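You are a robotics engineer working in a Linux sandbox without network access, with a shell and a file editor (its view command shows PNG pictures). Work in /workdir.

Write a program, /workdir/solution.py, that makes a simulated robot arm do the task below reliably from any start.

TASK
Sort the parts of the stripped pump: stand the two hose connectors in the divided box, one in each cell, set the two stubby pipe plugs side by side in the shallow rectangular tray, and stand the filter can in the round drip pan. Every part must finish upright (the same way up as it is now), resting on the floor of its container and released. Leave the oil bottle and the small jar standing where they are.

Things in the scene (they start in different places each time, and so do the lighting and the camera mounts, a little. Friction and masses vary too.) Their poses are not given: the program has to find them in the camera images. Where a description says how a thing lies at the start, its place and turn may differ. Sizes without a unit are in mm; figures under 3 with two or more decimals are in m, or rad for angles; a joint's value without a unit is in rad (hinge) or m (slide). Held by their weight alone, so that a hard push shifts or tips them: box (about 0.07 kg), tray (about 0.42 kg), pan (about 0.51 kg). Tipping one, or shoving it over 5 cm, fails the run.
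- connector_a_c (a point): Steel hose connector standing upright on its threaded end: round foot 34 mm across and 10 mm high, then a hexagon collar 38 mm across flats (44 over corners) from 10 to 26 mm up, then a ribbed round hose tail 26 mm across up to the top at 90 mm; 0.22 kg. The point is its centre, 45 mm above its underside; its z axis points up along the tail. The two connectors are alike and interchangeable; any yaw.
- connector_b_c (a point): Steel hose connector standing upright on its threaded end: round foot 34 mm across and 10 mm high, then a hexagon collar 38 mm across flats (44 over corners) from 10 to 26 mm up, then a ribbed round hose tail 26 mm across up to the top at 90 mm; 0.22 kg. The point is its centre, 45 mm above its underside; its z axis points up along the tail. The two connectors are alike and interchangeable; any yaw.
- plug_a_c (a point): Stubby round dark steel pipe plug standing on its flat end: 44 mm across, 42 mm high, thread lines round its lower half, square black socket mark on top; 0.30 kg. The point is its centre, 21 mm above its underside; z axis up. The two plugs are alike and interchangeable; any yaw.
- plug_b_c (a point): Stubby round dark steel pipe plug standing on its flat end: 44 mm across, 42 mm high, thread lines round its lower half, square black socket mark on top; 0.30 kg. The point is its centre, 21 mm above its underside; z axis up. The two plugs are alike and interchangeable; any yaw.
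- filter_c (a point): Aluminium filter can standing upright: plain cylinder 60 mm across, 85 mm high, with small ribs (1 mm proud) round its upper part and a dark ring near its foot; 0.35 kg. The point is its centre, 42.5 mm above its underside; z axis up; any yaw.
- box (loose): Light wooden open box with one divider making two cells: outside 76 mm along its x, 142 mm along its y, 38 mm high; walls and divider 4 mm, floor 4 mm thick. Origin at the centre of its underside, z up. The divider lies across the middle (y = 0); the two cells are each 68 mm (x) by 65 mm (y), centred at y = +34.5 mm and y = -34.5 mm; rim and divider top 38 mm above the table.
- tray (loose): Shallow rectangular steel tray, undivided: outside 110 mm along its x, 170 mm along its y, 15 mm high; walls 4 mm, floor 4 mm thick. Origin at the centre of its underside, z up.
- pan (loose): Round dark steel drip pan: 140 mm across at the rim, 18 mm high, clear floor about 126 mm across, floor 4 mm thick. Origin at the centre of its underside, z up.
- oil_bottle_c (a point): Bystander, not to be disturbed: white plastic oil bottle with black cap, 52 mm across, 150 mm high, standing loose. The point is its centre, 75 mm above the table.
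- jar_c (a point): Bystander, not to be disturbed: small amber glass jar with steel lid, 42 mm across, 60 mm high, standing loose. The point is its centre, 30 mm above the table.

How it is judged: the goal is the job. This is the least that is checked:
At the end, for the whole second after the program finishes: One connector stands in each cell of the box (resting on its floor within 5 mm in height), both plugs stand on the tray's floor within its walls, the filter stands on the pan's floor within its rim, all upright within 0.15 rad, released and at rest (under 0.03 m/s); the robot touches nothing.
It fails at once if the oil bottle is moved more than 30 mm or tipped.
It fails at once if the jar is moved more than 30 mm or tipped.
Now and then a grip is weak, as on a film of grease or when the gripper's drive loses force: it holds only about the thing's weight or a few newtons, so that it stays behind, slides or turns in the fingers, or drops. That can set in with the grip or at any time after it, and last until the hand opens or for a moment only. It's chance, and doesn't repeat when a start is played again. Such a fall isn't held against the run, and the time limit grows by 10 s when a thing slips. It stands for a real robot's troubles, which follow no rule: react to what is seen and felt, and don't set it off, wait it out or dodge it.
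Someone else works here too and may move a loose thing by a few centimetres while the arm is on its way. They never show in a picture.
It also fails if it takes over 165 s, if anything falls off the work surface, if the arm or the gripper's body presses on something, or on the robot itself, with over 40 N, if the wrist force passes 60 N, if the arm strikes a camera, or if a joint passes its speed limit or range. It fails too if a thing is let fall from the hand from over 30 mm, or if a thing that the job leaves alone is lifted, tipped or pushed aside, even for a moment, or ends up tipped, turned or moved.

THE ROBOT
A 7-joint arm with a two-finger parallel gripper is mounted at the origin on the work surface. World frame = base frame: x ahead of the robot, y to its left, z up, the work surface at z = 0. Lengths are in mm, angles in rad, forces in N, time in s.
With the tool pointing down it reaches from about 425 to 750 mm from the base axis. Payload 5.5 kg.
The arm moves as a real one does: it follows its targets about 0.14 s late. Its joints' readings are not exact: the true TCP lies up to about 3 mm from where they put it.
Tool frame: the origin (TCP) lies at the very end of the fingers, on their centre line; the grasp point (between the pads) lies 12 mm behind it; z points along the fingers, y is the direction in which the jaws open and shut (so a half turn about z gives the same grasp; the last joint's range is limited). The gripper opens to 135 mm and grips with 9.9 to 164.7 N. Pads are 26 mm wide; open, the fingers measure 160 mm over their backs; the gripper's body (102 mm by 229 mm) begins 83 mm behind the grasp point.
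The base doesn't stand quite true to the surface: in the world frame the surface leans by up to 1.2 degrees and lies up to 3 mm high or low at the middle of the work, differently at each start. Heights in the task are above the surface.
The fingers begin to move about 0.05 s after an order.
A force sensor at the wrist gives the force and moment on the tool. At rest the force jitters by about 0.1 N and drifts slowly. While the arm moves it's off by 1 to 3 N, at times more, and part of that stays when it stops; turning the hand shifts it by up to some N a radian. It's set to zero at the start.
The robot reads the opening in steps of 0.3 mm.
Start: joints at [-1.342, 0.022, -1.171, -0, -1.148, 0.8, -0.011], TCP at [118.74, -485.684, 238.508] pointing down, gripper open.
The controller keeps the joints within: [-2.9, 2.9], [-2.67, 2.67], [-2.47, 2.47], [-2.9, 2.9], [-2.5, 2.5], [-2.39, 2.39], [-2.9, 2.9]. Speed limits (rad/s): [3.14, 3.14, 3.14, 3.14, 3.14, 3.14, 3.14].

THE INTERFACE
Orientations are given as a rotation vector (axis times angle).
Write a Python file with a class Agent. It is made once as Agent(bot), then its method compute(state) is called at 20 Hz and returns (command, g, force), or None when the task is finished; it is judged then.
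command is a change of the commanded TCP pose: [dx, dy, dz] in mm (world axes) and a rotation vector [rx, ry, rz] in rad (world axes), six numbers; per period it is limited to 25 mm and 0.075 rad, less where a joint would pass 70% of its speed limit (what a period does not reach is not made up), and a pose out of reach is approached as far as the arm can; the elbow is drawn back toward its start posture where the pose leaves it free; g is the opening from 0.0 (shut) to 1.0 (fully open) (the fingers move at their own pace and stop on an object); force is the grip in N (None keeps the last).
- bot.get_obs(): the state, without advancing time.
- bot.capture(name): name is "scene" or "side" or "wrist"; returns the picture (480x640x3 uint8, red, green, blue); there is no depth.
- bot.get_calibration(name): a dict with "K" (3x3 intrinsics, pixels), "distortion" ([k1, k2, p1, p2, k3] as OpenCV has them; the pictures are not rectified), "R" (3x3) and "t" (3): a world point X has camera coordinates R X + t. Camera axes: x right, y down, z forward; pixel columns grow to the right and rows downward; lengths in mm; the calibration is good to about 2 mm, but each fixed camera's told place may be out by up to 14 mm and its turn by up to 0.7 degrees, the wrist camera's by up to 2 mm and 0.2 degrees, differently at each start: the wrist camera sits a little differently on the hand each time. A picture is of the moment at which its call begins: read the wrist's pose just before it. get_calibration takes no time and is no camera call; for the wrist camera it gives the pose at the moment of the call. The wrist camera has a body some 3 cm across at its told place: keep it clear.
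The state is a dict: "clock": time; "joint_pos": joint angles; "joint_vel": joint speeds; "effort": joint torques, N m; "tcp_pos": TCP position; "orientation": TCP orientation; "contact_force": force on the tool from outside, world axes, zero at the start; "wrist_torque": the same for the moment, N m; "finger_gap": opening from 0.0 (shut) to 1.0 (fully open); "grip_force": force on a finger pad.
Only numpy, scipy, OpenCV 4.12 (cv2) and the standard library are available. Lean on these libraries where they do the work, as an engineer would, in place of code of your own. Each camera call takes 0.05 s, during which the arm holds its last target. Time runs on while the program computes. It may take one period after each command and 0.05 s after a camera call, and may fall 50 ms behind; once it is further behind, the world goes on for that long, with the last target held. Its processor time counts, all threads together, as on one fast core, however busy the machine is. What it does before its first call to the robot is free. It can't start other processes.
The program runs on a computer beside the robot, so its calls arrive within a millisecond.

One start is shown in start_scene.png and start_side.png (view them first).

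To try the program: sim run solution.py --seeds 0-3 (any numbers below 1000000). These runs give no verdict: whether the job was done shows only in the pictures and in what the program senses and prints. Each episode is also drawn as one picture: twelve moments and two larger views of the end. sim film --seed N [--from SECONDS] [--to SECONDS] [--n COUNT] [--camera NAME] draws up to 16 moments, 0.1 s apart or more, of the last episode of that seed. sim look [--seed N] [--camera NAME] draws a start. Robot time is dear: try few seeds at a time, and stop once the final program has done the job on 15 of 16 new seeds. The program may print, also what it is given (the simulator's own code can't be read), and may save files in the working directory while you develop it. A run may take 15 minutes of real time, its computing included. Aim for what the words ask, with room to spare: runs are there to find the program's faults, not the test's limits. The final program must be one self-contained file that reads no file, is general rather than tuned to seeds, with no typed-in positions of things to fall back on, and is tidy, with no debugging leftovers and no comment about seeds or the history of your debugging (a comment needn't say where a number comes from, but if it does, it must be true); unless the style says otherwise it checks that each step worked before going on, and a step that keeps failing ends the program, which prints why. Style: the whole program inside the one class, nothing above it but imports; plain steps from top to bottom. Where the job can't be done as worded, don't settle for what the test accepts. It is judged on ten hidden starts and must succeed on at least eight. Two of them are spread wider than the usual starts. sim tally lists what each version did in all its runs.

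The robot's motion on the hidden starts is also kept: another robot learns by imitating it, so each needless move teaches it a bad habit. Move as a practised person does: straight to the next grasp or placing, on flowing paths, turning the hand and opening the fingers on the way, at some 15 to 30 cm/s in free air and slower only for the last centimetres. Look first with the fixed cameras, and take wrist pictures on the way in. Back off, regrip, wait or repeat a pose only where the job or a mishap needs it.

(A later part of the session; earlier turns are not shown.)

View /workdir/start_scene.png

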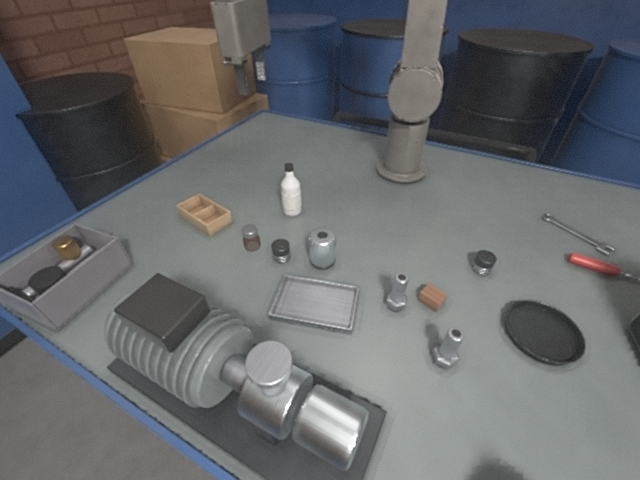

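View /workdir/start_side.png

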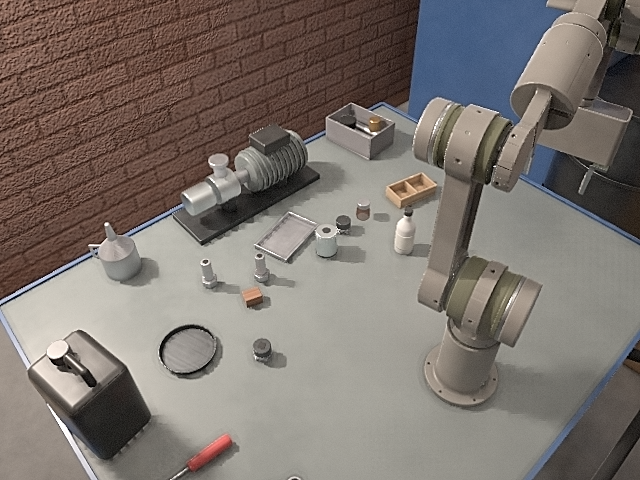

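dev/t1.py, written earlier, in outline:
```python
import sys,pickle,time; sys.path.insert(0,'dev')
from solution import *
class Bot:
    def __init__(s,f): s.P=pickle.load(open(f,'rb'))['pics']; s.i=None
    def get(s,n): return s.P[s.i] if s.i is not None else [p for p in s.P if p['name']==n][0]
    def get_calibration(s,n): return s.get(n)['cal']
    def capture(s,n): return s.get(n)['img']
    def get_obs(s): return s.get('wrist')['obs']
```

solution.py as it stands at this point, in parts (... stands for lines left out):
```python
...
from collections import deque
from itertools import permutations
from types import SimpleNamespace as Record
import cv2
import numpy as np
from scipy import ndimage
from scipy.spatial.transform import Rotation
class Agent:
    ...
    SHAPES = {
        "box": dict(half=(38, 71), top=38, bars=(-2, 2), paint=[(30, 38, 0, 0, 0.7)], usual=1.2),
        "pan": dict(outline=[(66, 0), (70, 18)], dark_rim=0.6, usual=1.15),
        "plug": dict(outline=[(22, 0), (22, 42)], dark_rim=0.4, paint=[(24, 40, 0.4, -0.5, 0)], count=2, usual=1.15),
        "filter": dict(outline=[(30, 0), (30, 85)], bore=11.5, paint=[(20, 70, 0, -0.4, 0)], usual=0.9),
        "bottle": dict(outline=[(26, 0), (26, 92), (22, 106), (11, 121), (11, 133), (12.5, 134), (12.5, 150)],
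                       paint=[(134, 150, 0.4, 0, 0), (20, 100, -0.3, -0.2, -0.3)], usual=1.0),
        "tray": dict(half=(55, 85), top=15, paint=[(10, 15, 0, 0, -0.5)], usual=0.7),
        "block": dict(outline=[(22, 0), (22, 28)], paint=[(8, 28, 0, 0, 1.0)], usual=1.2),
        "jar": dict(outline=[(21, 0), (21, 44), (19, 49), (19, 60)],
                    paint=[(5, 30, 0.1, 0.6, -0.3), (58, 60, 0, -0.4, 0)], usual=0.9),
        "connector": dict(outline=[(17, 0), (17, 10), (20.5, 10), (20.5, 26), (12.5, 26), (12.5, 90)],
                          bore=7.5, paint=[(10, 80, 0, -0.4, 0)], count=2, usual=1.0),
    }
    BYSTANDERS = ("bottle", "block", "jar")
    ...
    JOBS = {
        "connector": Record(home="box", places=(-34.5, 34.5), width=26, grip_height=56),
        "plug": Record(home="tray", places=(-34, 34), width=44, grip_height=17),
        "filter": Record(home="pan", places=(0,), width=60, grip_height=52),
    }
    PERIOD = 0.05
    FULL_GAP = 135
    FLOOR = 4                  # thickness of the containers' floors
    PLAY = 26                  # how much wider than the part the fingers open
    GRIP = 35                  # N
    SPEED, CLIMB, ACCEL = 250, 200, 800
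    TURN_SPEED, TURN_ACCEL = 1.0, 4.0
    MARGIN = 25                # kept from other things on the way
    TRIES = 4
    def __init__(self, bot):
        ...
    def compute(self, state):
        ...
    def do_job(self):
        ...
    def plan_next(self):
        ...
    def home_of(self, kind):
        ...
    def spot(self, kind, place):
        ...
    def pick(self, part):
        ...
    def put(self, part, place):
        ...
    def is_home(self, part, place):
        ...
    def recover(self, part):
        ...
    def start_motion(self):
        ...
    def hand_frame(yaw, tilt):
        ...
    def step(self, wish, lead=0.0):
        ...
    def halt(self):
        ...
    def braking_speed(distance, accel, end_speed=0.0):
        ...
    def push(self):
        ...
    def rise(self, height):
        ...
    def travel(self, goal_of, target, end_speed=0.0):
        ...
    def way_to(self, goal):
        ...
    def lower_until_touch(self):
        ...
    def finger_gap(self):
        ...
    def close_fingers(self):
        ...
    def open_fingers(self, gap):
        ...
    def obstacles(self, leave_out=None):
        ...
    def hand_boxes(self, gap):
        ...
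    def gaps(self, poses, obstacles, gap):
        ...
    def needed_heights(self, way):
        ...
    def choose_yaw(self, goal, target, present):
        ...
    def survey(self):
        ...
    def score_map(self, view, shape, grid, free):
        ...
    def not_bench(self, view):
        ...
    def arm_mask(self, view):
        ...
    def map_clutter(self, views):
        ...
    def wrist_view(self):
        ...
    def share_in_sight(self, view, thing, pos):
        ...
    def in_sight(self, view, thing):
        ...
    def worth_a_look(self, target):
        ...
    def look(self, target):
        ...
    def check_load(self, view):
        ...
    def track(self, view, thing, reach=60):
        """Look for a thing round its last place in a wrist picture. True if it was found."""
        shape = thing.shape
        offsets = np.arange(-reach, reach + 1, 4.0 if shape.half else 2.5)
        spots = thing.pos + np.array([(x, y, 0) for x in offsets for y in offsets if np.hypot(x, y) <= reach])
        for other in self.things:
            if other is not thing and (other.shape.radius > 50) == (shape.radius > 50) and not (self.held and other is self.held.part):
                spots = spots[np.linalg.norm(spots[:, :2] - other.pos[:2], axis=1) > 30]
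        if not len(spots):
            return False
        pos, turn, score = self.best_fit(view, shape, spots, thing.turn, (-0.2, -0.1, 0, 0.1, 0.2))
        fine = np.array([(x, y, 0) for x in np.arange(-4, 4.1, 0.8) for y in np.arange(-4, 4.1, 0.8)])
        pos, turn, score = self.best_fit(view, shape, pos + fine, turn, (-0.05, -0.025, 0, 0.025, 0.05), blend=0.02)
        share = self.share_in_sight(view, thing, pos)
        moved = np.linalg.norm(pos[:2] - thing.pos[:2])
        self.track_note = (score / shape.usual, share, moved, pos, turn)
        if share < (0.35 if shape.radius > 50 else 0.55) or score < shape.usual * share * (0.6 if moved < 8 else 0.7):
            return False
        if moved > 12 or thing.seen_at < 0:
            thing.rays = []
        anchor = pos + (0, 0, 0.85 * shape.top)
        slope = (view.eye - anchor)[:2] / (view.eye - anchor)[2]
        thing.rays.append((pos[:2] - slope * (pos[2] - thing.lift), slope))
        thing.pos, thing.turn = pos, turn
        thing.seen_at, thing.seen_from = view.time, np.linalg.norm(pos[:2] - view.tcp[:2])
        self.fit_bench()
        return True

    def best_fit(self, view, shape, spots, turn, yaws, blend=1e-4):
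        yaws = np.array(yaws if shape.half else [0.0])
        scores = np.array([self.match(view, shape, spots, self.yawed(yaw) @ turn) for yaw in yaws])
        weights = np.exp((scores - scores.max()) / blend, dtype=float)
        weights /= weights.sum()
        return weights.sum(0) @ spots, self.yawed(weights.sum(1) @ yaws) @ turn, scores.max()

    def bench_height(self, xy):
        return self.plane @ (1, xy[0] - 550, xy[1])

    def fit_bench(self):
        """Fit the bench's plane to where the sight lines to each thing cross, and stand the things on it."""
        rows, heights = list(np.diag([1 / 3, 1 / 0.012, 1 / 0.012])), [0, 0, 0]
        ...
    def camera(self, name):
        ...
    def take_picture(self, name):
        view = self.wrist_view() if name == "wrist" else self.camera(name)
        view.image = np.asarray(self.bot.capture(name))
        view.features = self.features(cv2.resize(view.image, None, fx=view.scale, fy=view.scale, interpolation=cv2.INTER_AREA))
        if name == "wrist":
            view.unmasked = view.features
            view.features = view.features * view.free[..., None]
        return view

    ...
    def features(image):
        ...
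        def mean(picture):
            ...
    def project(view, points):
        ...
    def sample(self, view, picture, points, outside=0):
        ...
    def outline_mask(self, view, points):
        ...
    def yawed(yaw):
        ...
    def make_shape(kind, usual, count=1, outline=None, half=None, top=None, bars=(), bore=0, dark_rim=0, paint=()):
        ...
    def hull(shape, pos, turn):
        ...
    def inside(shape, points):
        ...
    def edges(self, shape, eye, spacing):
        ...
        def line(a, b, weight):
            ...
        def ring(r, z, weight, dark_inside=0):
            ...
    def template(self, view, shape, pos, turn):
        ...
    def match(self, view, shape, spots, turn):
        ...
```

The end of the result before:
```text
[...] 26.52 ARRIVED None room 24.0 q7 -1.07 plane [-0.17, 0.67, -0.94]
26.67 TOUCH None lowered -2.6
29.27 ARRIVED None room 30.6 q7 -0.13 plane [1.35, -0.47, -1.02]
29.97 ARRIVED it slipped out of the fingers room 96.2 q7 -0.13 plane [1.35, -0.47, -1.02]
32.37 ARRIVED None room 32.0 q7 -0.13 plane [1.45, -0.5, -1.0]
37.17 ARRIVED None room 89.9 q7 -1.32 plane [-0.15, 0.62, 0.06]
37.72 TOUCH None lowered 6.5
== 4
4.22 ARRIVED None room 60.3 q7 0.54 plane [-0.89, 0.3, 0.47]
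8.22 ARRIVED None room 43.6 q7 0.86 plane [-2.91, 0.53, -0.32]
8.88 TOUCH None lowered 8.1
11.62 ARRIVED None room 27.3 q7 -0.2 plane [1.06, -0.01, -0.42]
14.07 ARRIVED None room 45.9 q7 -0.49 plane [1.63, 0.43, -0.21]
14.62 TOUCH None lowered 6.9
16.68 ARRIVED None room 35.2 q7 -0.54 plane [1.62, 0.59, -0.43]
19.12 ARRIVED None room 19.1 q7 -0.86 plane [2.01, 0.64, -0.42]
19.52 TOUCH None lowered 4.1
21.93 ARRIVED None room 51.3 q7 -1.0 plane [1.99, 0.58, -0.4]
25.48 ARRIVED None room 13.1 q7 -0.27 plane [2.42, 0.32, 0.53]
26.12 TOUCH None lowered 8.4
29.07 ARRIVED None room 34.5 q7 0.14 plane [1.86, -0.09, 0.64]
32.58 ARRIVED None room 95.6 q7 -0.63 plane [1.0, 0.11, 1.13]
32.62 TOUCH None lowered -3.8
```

```bash
cd /workdir; python3 dev/show.py s 3 29.2 31; cat > dev/bench.py <<'E'
import pickle,sys,time,importlib,numpy as np
sys.path.insert(0,'/workdir'); sys.path.insert(0,'/workdir/dev')
from t1 import Bot
M=importlib.import_module(sys.argv[1]); R=M.Record
def one(seed):
    b=Bot(f'/workdir/logs/s{seed}.pk'); A=M.Agent(b); C=[]; ts=[]; rng=np.random.default_rng(0); miss=0
    for i,p in enumerate(b.P):
        if not p['fits']: continue
        b.i=i; t=time.process_time(); v=A.take_picture('wrist'); t=time.process_time()-t
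        for k,ok,n in p['fits']:
            if not ok or k=='block': continue
            th=R(shape=A.shapes[k],pos=n[3]+[*rng.normal(0,4,2),0],turn=n[4],rays=[],lift=0,seen_at=1,place=None,lying=False,marks=[])
            if A.share_in_sight(v,th,n[3])<(0.6 if th.shape.radius>50 else 0.85) : continue
            if th.shape.radius>50 and abs(p['obs']['grip_force'])>5: pass
            A.things=[th]; A.fit_bench=lambda:None
            t1=time.process_time(); ok=A.track(v,th); ts.append((t,time.process_time()-t1))
            if not ok or not th.rays: miss+=1; continue
            for c in C:
                if c[0]==k and np.linalg.norm(c[1][:2]-th.pos[:2])<16: c[2].append(th.rays[-1][:2]); c[3].append(A.track_note[:2]); break
            else: C.append((k,th.pos,[th.rays[-1][:2]],[A.track_note[:2]]))
    out=[]
    for k,pos,r,sc in C:
        if len(r)<3: continue
        f,s=(a-a.mean(0) for a in np.array(r).transpose(1,0,2)); sp=(s**2).sum(); h=-(f*s).sum()/sp; res=np.linalg.norm(f+s*h,axis=1)
        out.append((k,pos,h,sp,res,np.array(sc)))
    return out,np.array(ts),miss
from multiprocessing import Pool
K={}
for seed,(o,ts,miss) in zip(sys.argv[2:],Pool(4).map(one,sys.argv[2:])):
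    g=[x for x in o if x[3]>0.1]; X=np.array([(1,x[1][0]-550,x[1][1]) for x in g]); h=np.array([x[2] for x in g]); pl=np.linalg.lstsq(X,h,rcond=None)[0]
    print(seed,'miss',miss,'ms',(ts.mean(0)*1e3).round(),(pl*[1,100,100]).round(2),' '.join(f'{x[0][:3]}{d:+.1f}' for x,d in zip(g,h-X@pl)))
    for x in o: K.setdefault(x[0],[]).append(x)
for k,v in K.items():
    r=np.concatenate([x[4] for x in v]); s=np.vstack([x[5] for x in v]); print(k,len(r),'resid med/90/max',np.percentile(r,[50,90,100]).round(1),'score/share',np.percentile(s[:,0]/s[:,1],[0,10,50]).round(2))
E
python3 dev/bench.py solution 0 1 2 3 4
```

```text
29.22 [453.2 186.6  57.3] [453.1 187.1  52.4] [3.65, 0.0] [-1.8 -0.7 -0.8] 86.0 0.0 1
29.27 [453.2 186.6  55.7] [453.1 187.1  52.4] [3.65, 0.0] [-2.  -0.6 -0.1] 86.0 0.0 1
29.32 [453.2 186.6  54.6] [453.1 187.1  52.4] [3.65, 0.0] [-2.2 -0.3  0. ] 86.0 0.0 1
29.37 [453.2 186.6  53.9] [453.1 187.1  52.4] [3.65, 0.0] [-2.  -0.6 -0.1] 81.6 0.0 1
29.42 [453.2 186.6  53.5] [453.1 187.1  52.4] [3.65, 0.0] [-1.7 -0.4  0.1] 73.6 0.0 1
29.47 [453.2 186.6  53.3] [453.1 187.1  52.4] [3.65, 0.0] [-1.9 -0.5 -0.2] 64.1 0.0 0
29.52 [453.2 186.6  53.3] [453.1 187.1  52.4] [3.65, 0.0] [-3.1 -0.2  2.8] 59.3 35.0 1
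29.57 [453.2 186.6  53.3] [453.1 187.1  55. ] [3.65, 0.0] [-2.9 -0.   3.6] 59.3 35.0 3
29.62 [453.2 186.6  53.3] [453.1 187.1  60.2] [3.65, 0.0] [-3.2  0.2  4.2] 59.3 35.0 2
29.67 [453.2 186.6  53.3] [453.1 187.1  68. ] [3.65, 0.0] [-2.9 -0.1  4.1] 59.3 35.0 2
29.72 [453.2 186.6  53.3] [453.1 187.1  78. ] [3.65, 0.0] [-1.5 -0.1 -0.3] 59.6 13.6 3
29.77 [454.  187.   54.7] [453.1 187.1  88. ] [3.65, 0.0] [-2.3 -0.  -4.3] 59.6 10.0 3
29.82 [454.4 187.1  59.5] [453.2 184.5  98. ] [3.65, 0.0] [-1.2  0.7 -4.4] 59.6 9.6 3
29.87 [453.6 186.8  67.4] [453.3 179.3 107. ] [3.65, 0.0] [-0.9 -1.  -2.5] 59.6 9.6 3
29.92 [453.2 186.   77.4] [453.5 171.5 114.6] [3.65, 0.0] [-0.1  0.3 -1.4] 59.6 9.6 3
29.97 [453.4 184.1  88.1] [453.6 166.3 119.6] [3.65, 0.0] [-2.1 -0.2  1.4] 49.5 0.0 1
30.02 [454.  180.2  98.3] [453.7 163.7 122. ] [3.65, 0.0] [-2.1  0.7  1.6] 29.4 0.0 1
30.07 [454.4 175.  107.2] [453.7 163.7 122. ] [3.65, 0.0] [-1.7 -0.5  1. ] 11.3 0.0 0
30.12 [454.5 170.2 113.9] [453.7 163.7 122. ] [3.65, 0.0] [-1.4 -1.   1.8] 3.9 0.0 0
30.17 [454.4 166.8 118.2] [453.7 163.7 122. ] [3.65, 0.0] [-1.3 -1.6  2. ] 1.5 0.0 0
30.22 [454.4 164.9 120.4] [453.7 163.7 122. ] [3.65, 0.0] [-2.1 -1.1  0.5] 5.6 0.0 0
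30.27 [454.3 163.9 121.4] [453.7 163.7 122. ] [3.65, 0.0] [-2.1 -0.7 -0. ] 13.9 0.0 0
30.32 [454.1 163.5 121.7] [453.7 163.7 122. ] [3.65, 0.0] [-2.  -1.1 -0.2] 23.1 0.0 0
30.37 [454.  163.3 121.9] [453.7 163.7 122. ] [3.65, 0.0] [-1.8 -0.6 -0.6] 33.2 0.0 0
30.42 [453.9 163.2 122. ] [453.7 163.7 122. ] [3.65, 0.0] [-1.7 -0.6 -0.6] 43.0 0.0 0
30.47 [453.8 163.2 122.1] [453.7 163.7 122. ] [3.65, 0.0] [-1.8 -0.8 -0.5] 53.1 0.0 0
30.52 [453.8 163.2 122.2] [453.7 163.7 122. ] [3.65, 0.0] [-2.  -0.4 -0.6] 63.2 0.0 0
30.57 [453.8 163.2 122.2] [453.7 163.7 124.6] [3.65, 0.0] [-1.9 -0.5 -0.6] 73.3 0.0 0
30.62 [453.7 163.2 122.3] [453.7 163.7 129.8] [3.65, 0.0] [-2.  -0.6 -0.9] 81.3 0.0 0
30.67 [453.8 163.2 122.9] [453.7 163.7 137.6] [3.65, 0.0] [-1.5 -0.6 -1.1] 84.2 0.0 0
30.72 [453.7 163.2 124.9] [453.7 163.7 147.6] [3.65, 0.0] [-1.9 -0.2 -0.9] 85.4 0.0 1
30.77 [453.5 163.1 128.9] [453.7 163.7 157.6] [3.65, 0.0] [-2.  -1.2 -1.3] 85.7 0.0 0
30.82 [453.5 163.1 135.3] [453.7 163.7 167.6] [3.65, 0.0] [-1.7  0.  -0.8] 86.0 0.0 1
30.87 [453.6 163.1 143.6] [453.7 163.7 176.5] [3.65, 0.0] [-1.1  0.2 -0.7] 86.0 0.0 0
30.92 [453.9 163.2 152.8] [453.7 163.7 184. ] [3.65, 0.0] [-1.2 -1.  -0.4] 86.0 0.0 0
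30.97 [454.  163.3 162.3] [453.7 163.7 190.1] [3.65, 0.0] [-2.2 -0.2  0.3] 86.0 0.0 0
0 miss 0 ms [3. 8.] [ 4.74 -2.77  0.11] fil-1.0 box+0.8 plu-1.6 pan-11.8 bot-1.3 jar+8.0 tra+7.3 con-0.5
1 miss 0 ms [3. 8.] [-1.73 -2.78  0.29] tra-8.8 bot+3.7 jar+3.3 plu+3.1 con+3.6 plu-2.1 box+1.0 con+1.5 fil+1.1 pan-6.2
2 miss 0 ms [3. 8.] [-3.85 -7.4  -0.21] con-2.4 jar+2.8 tra-1.2 pan-0.6 box-0.3 fil+1.7
3 miss 0 ms [3. 8.] [-0.28  1.39  0.25] pan-4.5 bot+2.6 box+2.9 tra-10.8 jar+4.4 con+2.4 fil+3.6 plu-0.6
4 miss 0 ms [3. 8.] [ 2.07 -1.28  0.37] plu+0.8 plu-4.5 jar+1.3 tra-0.3 con+1.5 box-2.2 con+3.4
filter 18 resid med/90/max [0.9 1.7 1.9] score/share [0.88 0.9  0.99]
box 41 resid med/90/max [1.7 3.2 4.9] score/share [0.66 0.92 1.07]
plug 39 resid med/90/max [1.2 3.  9.9] score/share [0.75 0.85 1.01]
pan 25 resid med/90/max [2.  4.8 6.1] score/share [0.73 0.91 1.06]
bottle 19 resid med/90/max [1.1 2.3 2.7] score/share [0.94 0.95 1.  ]
jar 29 resid med/90/max [1.  1.7 2.6] score/share [0.85 1.23 1.37]
tray 36 resid med/90/max [2.8 5.5 7.4] score/share [0.87 1.03 1.17]
connector 30 resid med/90/max [0.6 0.9 2.6] score/share [0.9  1.02 1.16]
```

```bash
cd /workdir; python3 - <<'E'
s=open('solution.py').read()
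def rep(a,b):
    global s
    assert a in s,a
    s=s.replace(a,b)
a=s.index("        pos, turn, score = self.best_fit(view, shape, spots"); b=s.index("    def bench_height")
s=s[:a]+'''        turns = [self.yawed(yaw) @ thing.turn for yaw in ((-0.24, -0.12, 0, 0.12, 0.24) if shape.half else (0,))]
        scores = np.array([self.match(view, shape, spots, turn) for turn in turns])
        fits = []
        for _ in range(3):
            k, i = np.unravel_index(scores.argmax(), scores.shape)
            if not fits or scores[k, i] > 0.75 * top:
                fits.append(self.refine(view, shape, spots[i], turns[k]))
            top = scores.max() if len(fits) == 1 and _ == 0 else top
            scores[:, np.linalg.norm(spots - spots[i], axis=1) < 5] = -1
        fit = max(fits, key=lambda fit: fit.support)
        score = self.match(view, shape, fit.pos[None], fit.turn)[0]
        share = self.share_in_sight(view, thing, fit.pos)
        pos = self.on_level(fit, thing.pos[2])
        moved = np.linalg.norm(pos - thing.pos)
        self.track_note = (score / shape.usual, share, fit.support, fit.pos, fit.turn, fit)
        if share < (0.35 if shape.radius > 50 else 0.55) or score < shape.usual * share * (0.5 if moved < 8 else 0.6):
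            return False
        if moved > 12 or thing.seen_at < 0:
            thing.rays = []
        thing.rays.append(fit)
        thing.pos, thing.turn = pos, fit.turn
        thing.seen_at, thing.seen_from = view.time, np.linalg.norm(pos[:2] - view.tcp[:2])
        self.fit_bench()
        return True

    def refine(self, view, shape, start, turn):
        """Pull a shape's edges onto the sharp edges of the full picture: its pose, covariance and edge support."""
        pos, steps = np.array(start, float), np.arange(-9, 10)
        for tolerance in (5, 3, 2, 1.5, 1.5):
            points, tangents, weights, dark_inside = self.edges(shape, turn.T @ (view.eye - pos), 5 if shape.radius > 50 else 3)
            points = points @ turn.T
            nudges = [*np.eye(3), np.cross((0, 0, 0.01), points) * bool(shape.half), tangents @ turn.T]
            pixels = self.project(view, pos + points)
            shifts = np.array([self.project(view, pos + points + nudge) - pixels for nudge in nudges]) / view.scale
            normals = shifts[4] @ [[0, 1], [-1, 0]] / np.linalg.norm(shifts[4], axis=1, keepdims=True)
            across = ((pixels + 0.5) / view.scale - 0.5)[:, None] + steps[:, None] * normals[:, None]
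            profile = cv2.remap(view.sharp, across.astype(np.float32), None, cv2.INTER_LINEAR, borderMode=cv2.BORDER_REPLICATE)
            slope = (profile[:, 2:] - profile[:, :-2]) / 2
            slope = np.where(dark_inside[:, None] > 1, slope.mean(2).clip(0), np.abs(slope).mean(2))
            peaks = (slope[:, 1:-1] >= slope[:, 2:]) & (slope[:, 1:-1] > slope[:, :-2])
            merit = peaks * np.sqrt(slope[:, 1:-1]) / (1 + (steps[2:-2] / tolerance) ** 2)
            best = merit.argmax(1)
            left, peak, right = (slope[np.arange(len(best)), best + k] for k in range(3))
            error = steps[2:-2][best] + np.clip(0.5 * (right - left) / np.maximum(2 * peak - left - right, 1e-6), -1, 1)
            weights = weights * self.sample(view, view.free, (pos + points)[None])[0]
            trust = weights * (merit.max(1) > 0) * peak ** 2 / (peak ** 2 + 0.03 ** 2) / (1 + (error / tolerance) ** 2) ** 2
            jacobian = (shifts[:4] * normals).sum(2).T
            prior = np.diag([1e-3, 1e-3, 1 / 3 ** 2, 1e-2])
            information = np.einsum("pi,p,pj->ij", jacobian, trust, jacobian) + prior
            change = np.linalg.solve(information, jacobian.T @ (trust * error) + prior @ np.r_[start - pos, 0])
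            pos, turn = pos + change[:3], self.yawed(0.01 * change[3]) @ turn
        sight = view.eye - pos - (0, 0, 0.85 * shape.top)
        covariance = 9 * np.linalg.inv(information)[:3, :3] + np.eye(3) + 0.015 ** 2 * np.outer(sight, sight)
        return Record(pos=pos, turn=turn, covariance=covariance, support=trust.sum() / max(weights.sum(), 1))

    @staticmethod
    def on_level(fit, z):
        """Where a fitted thing stands if its height is known."""
        return fit.pos + fit.covariance[2] / fit.covariance[2, 2] * (z - fit.pos[2])

'''+s[b:]
rep('''            view.unmasked = view.features
''','''            view.sharp = np.log(cv2.GaussianBlur(view.image.astype(np.float32), (0, 0), 0.8) + 15)
            view.unmasked = view.features
''')
open('solution.py','w').write(s)
s=open('dev/bench.py').read()
s=s.replace("c[2].append(th.rays[-1][:2]); c[3].append(A.track_note[:2])","c[2].append(th.rays[-1]); c[3].append(A.track_note[:3])").replace("[th.rays[-1][:2]],[A.track_note[:2]]","[th.rays[-1]],[A.track_note[:3]]")
s=s.replace("        f,s=(a","        zs=np.array([x.pos[2] for x in r]); r=[(A.on_level(x,0)[:2],(x.covariance[2]/x.covariance[2,2])[:2]) for x in r]\n        f,s=(a").replace("res,np.array(sc)))","res,np.array(sc),zs))")
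s=s.replace("for x in o: K.setdefault(x[0],[]).append(x)","for x in o: K.setdefault(x[0],[]).append(x+(x[6]-pl@(1,x[1][0]-550,x[1][1]),))")
s=s.replace("[0,10,50]).round(2))","[0,10,50]).round(2),'support',np.percentile(s[:,2],[0,10,50]).round(2),'dz',np.percentile(np.concatenate([x[7] for x in v]),[10,50,90]).round(1))")
s=s.replace("        b.i=i;","        A.held=None\n        if p['obs']['grip_force']>5:\n            g=p['obs']['finger_gap']*135; k=min(A.JOBS,key=lambda k:abs(A.JOBS[k].width-g)); A.held=R(part=R(shape=A.shapes[k]),hang=A.JOBS[k].grip_height,slid=0)\n        b.i=i;")
open('dev/bench.py','w').write(s)
E
python3 dev/bench.py solution 0 1 2 3 4
```

```text
0 miss 0 ms [ 5. 16.] [ 4.43 -3.55 -1.75] fil-2.7 box-4.0 plu+1.5 pan-3.8 bot+0.0 jar+5.8 con+3.3
1 miss 0 ms [ 5. 16.] [ 0.13 -3.42  1.64] tra-7.8 bot+2.4 jar+4.6 plu+4.0 con+2.4 box-1.4 con-2.7 fil-1.6
2 miss 0 ms [ 5. 16.] [ -6.5  -10.57  -0.44] con-3.1 jar+3.8 tra-1.5 box-1.7 pan-2.4 fil+4.9
3 miss 0 ms [ 5. 16.] [1.68 3.14 1.37] pan-3.3 bot+0.5 box+4.2 plu-3.3 tra-3.6 jar+2.0 con+0.5 fil+2.0 plu+1.1
4 miss 0 ms [ 5. 16.] [ 3.73 -5.2   2.29] plu+1.3 plu-3.4 jar-1.9 tra+3.2 con-2.6 box+0.4 con+2.9
filter 18 resid med/90/max [0.9 1.4 1.7] score/share [0.81 0.87 0.98] support [0.36 0.4  0.45] dz [-16.9  -7.3  -4. ]
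box 36 resid med/90/max [1.6 3.2 4.7] score/share [0.89 1.03 1.16] support [0.33 0.42 0.64] dz [-9.5 -1.8  3.5]
plug 43 resid med/90/max [0.9 2.  2.9] score/share [0.66 0.71 0.97] support [0.45 0.55 0.65] dz [-10.1  -7.5  -1.7]
pan 16 resid med/90/max [2.  3.1 5.5] score/share [1.   1.03 1.13] support [0.35 0.43 0.56] dz [-1.4  1.6  9. ]
bottle 18 resid med/90/max [1.  1.9 2.4] score/share [0.76 0.94 0.99] support [0.35 0.37 0.43] dz [-8.1 -4.3 -0.9]
jar 29 resid med/90/max [1.2 2.  2.4] score/share [0.7  1.13 1.4 ] support [0.47 0.54 0.62] dz [-14.3 -10.   -5.8]
tray 33 resid med/90/max [3.3 5.2 6.2] score/share [0.97 1.07 1.23] support [0.5  0.55 0.64] dz [-12.4   2.6  12.2]
connector 30 resid med/90/max [0.5 1.1 2.4] score/share [0.87 1.01 1.15] support [0.3  0.4  0.48] dz [-7.2 -2.   0.8]
```

```bash
cd /workdir; cat > dev/b2.py <<'E'
import pickle,sys,numpy as np,cv2
sys.path.insert(0,'/workdir'); sys.path.insert(0,'/workdir/dev')
from t1 import Bot
import solution as M; R=M.Record
np.set_printoptions(precision=1,suppress=True)
T=[]
for seed in sys.argv[2:]:
    b=Bot(f'/workdir/logs/s{seed}.pk'); A=M.Agent(b); S=pickle.load(open(f'/workdir/logs/s{seed}.pk','rb'))['states']; tt=np.array([s['clock'] for s in S])
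    for i,p in enumerate(b.P):
        for k,ok,n in p['fits']:
            if k not in sys.argv[1] or not ok: continue
            A.held=None
            if p['obs']['grip_force']>5:
                g=p['obs']['finger_gap']*135; kk=min(A.JOBS,key=lambda k:abs(A.JOBS[k].width-g)); A.held=R(part=R(shape=A.shapes[kk]),hang=A.JOBS[kk].grip_height,slid=0)
            b.i=i; v=A.take_picture('wrist')
            th=R(shape=A.shapes[k],pos=n[3],turn=n[4],rays=[],lift=0,seen_at=1,place=None); A.things=[th]; A.fit_bench=lambda:None
            if not A.track(v,th): continue
            f=th.rays[-1]; j=np.searchsorted(tt,p['obs']['clock']-1e-3); vel=(S[j]['tcp_pos']-S[j-1]['tcp_pos'])/(tt[j]-tt[j-1])
            print(seed,i,k,f.pos,A.on_level(f,0)[:2],'slope',(f.covariance[2]/f.covariance[2,2]*10)[:2],'vel',vel.round(),'q7',p['obs']['joint_pos'][6].round(1),'share',round(A.track_note[1],2))
            im=cv2.resize(v.image[...,::-1],None,fx=2,fy=2,interpolation=2); e=A.edges(th.shape,f.turn.T@(v.eye-f.pos),4)[0]
            for u in A.project(v,f.pos+e@f.turn.T): cv2.circle(im,tuple(((u+.5)*4-.5).round().astype(int)),1,(0,255,0),-1)
            c=(A.project(v,f.pos+(0,0,th.shape.top/2))+.5)*4; T.append(cv2.getRectSubPix(im,(630,630) if th.shape.radius>50 else (315,315),tuple(map(float,c))))
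w=1890//T[0].shape[1]; T=T[:w*w]
while len(T)%w: T.append(T[0]*0)
cv2.imwrite('m.png',np.vstack([np.hstack(T[i:i+w]) for i in range(0,len(T),w)]))
E
python3 dev/b2.py jar 1 3;python3 dev/b2.py tray 1 3
```

View /workdir/m.png

```text
1 4 jar [ 532.6 -201.5   -8.6] [ 529.3 -199.1] slope [-3.9  2.8] vel [117. 220. -21.] q7 0.9 share 1.0
1 27 jar [ 534.8 -194.5   -8.3] [ 532.4 -196.7] slope [-2.8 -2.6] vel [-178. -177.    0.] q7 -0.6 share 0.92
1 33 jar [ 538.4 -198.4   -5.6] [ 534.3 -196.8] slope [-7.3  2.8] vel [  8.  34. -79.] q7 -0.7 share 0.77
1 37 jar [ 534.4 -199.3   -8.3] [ 530.2 -198.8] slope [-5.   0.6] vel [  -2. -115. -191.] q7 0.6 share 1.0
1 38 jar [ 532.4 -198.3   -4.4] [ 530.1 -198.4] slope [-5.1 -0.1] vel [ -4. -24. -72.] q7 0.8 share 0.87
3 14 jar [541.7 161.3  -1. ] [541.8 161.2] slope [ 0.8 -0.3] vel [-16. 234. -67.] q7 0.3 share 0.78
3 17 jar [541.7 157.1  -5.6] [542.  159.2] slope [0.5 3.8] vel [-123.  201.  115.] q7 0.5 share 1.0
3 21 jar [546.8 155.3  -3.1] [545.5 157.3] slope [-4.4  6.3] vel [-249.  -86.  133.] q7 0.7 share 0.85
3 25 jar [543.8 166.7  -9.6] [542.  162.8] slope [-1.8 -4.2] vel [ 140. -208.    1.] q7 0.2 share 1.0
3 35 jar [541.1 163.   -1.4] [541.  163.1] slope [-0.6  0.7] vel [-106. -110.  159.] q7 -0.9 share 0.98
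3 36 jar [544.8 163.6  -8.9] [541.8 163.3] slope [-3.3 -0.4] vel [-114. -112.  -17.] q7 -0.5 share 1.0
3 39 jar [546.3 164.5  -8.2] [542.4 163.3] slope [-4.7 -1.4] vel [ 0. -0. 55.] q7 -0.2 share 1.0
1 2 tray [ 422.2 -330.     3.9] [ 424.4 -330. ] slope [-5.7  0. ] vel [176. 151.   0.] q7 0.2 share 0.63
1 3 tray [ 422.3 -330.7    2.3] [ 423.  -331.3] slope [-3.1  2.5] vel [166. 182.  -0.] q7 0.5 share 0.83
1 27 tray [ 426.9 -328.3   -4.3] [ 427.2 -327.5] slope [0.6 1.9] vel [-178. -177.    0.] q7 -0.6 share 0.59
1 28 tray [ 425.2 -333.7    3.2] [ 425.7 -333.6] slope [-1.6 -0.1] vel [-173. -165.  -62.] q7 -0.7 share 0.9
1 29 tray [ 425.7 -330.5   -1.8] [ 425.2 -330.8] slope [-3.1 -1.7] vel [-19. -50. -47.] q7 -0.8 share 0.74
1 31 tray [ 425.9 -333.2    2.7] [ 426.5 -333.7] slope [-2.5  1.8] vel [-24. 269.  13.] q7 -0.7 share 0.97
1 32 tray [ 426.2 -333.3    2.1] [ 426.7 -334.4] slope [-2.4  5.4] vel [   2.  225. -107.] q7 -0.7 share 0.47
1 34 tray [ 425.8 -330.     1.8] [ 426.3 -331. ] slope [-2.5  5.5] vel [   6. -111.  223.] q7 -0.3 share 0.6
1 35 tray [ 424.7 -326.4    2.4] [ 425.2 -327.5] slope [-2.1  4.6] vel [ -23. -104.   25.] q7 -0.1 share 0.91
1 36 tray [ 423.6 -327.6    2.1] [ 423.9 -328.5] slope [-1.7  4.3] vel [ -19. -104.  -48.] q7 0.3 share 0.62
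1 37 tray [ 422.5 -331.2    3.4] [ 422.8 -332.6] slope [-1.   4.2] vel [  -2. -115. -191.] q7 0.6 share 0.52
1 38 tray [ 421.8 -331.2    3.4] [ 422.  -332.8] slope [-0.7  4.6] vel [ -4. -24. -72.] q7 0.8 share 0.42
3 17 tray [558.8 332.4  -1.8] [558.7 331.9] slope [-0.3 -2.6] vel [-123.  201.  115.] q7 0.5 share 0.63
3 18 tray [557.1 334.3  -3.3] [556.3 334.2] slope [-2.3 -0.2] vel [-151.  170.  -36.] q7 0.6 share 0.77
3 19 tray [558.7 329.4  -2.4] [557.7 329.8] slope [-3.8  1.4] vel [-32.  33. -50.] q7 0.7 share 0.62
3 21 tray [554.8 332.9  -4.9] [552.7 333.1] slope [-4.4  0.6] vel [-249.  -86.  133.] q7 0.7 share 0.57
3 24 tray [549.2 324.8   1.2] [549.8 325.3] slope [-4.3 -4.2] vel [ 139. -208.    1.] q7 0.4 share 0.73
3 33 tray [558.5 336.5  -4.8] [558.3 334.2] slope [-0.2 -4.8] vel [ 23.  33. -46.] q7 -1.0 share 0.41
3 35 tray [556.5 330.1   4.8] [557.  332.1] slope [-1.  -4.3] vel [-106. -110.  159.] q7 -0.9 share 0.62
```

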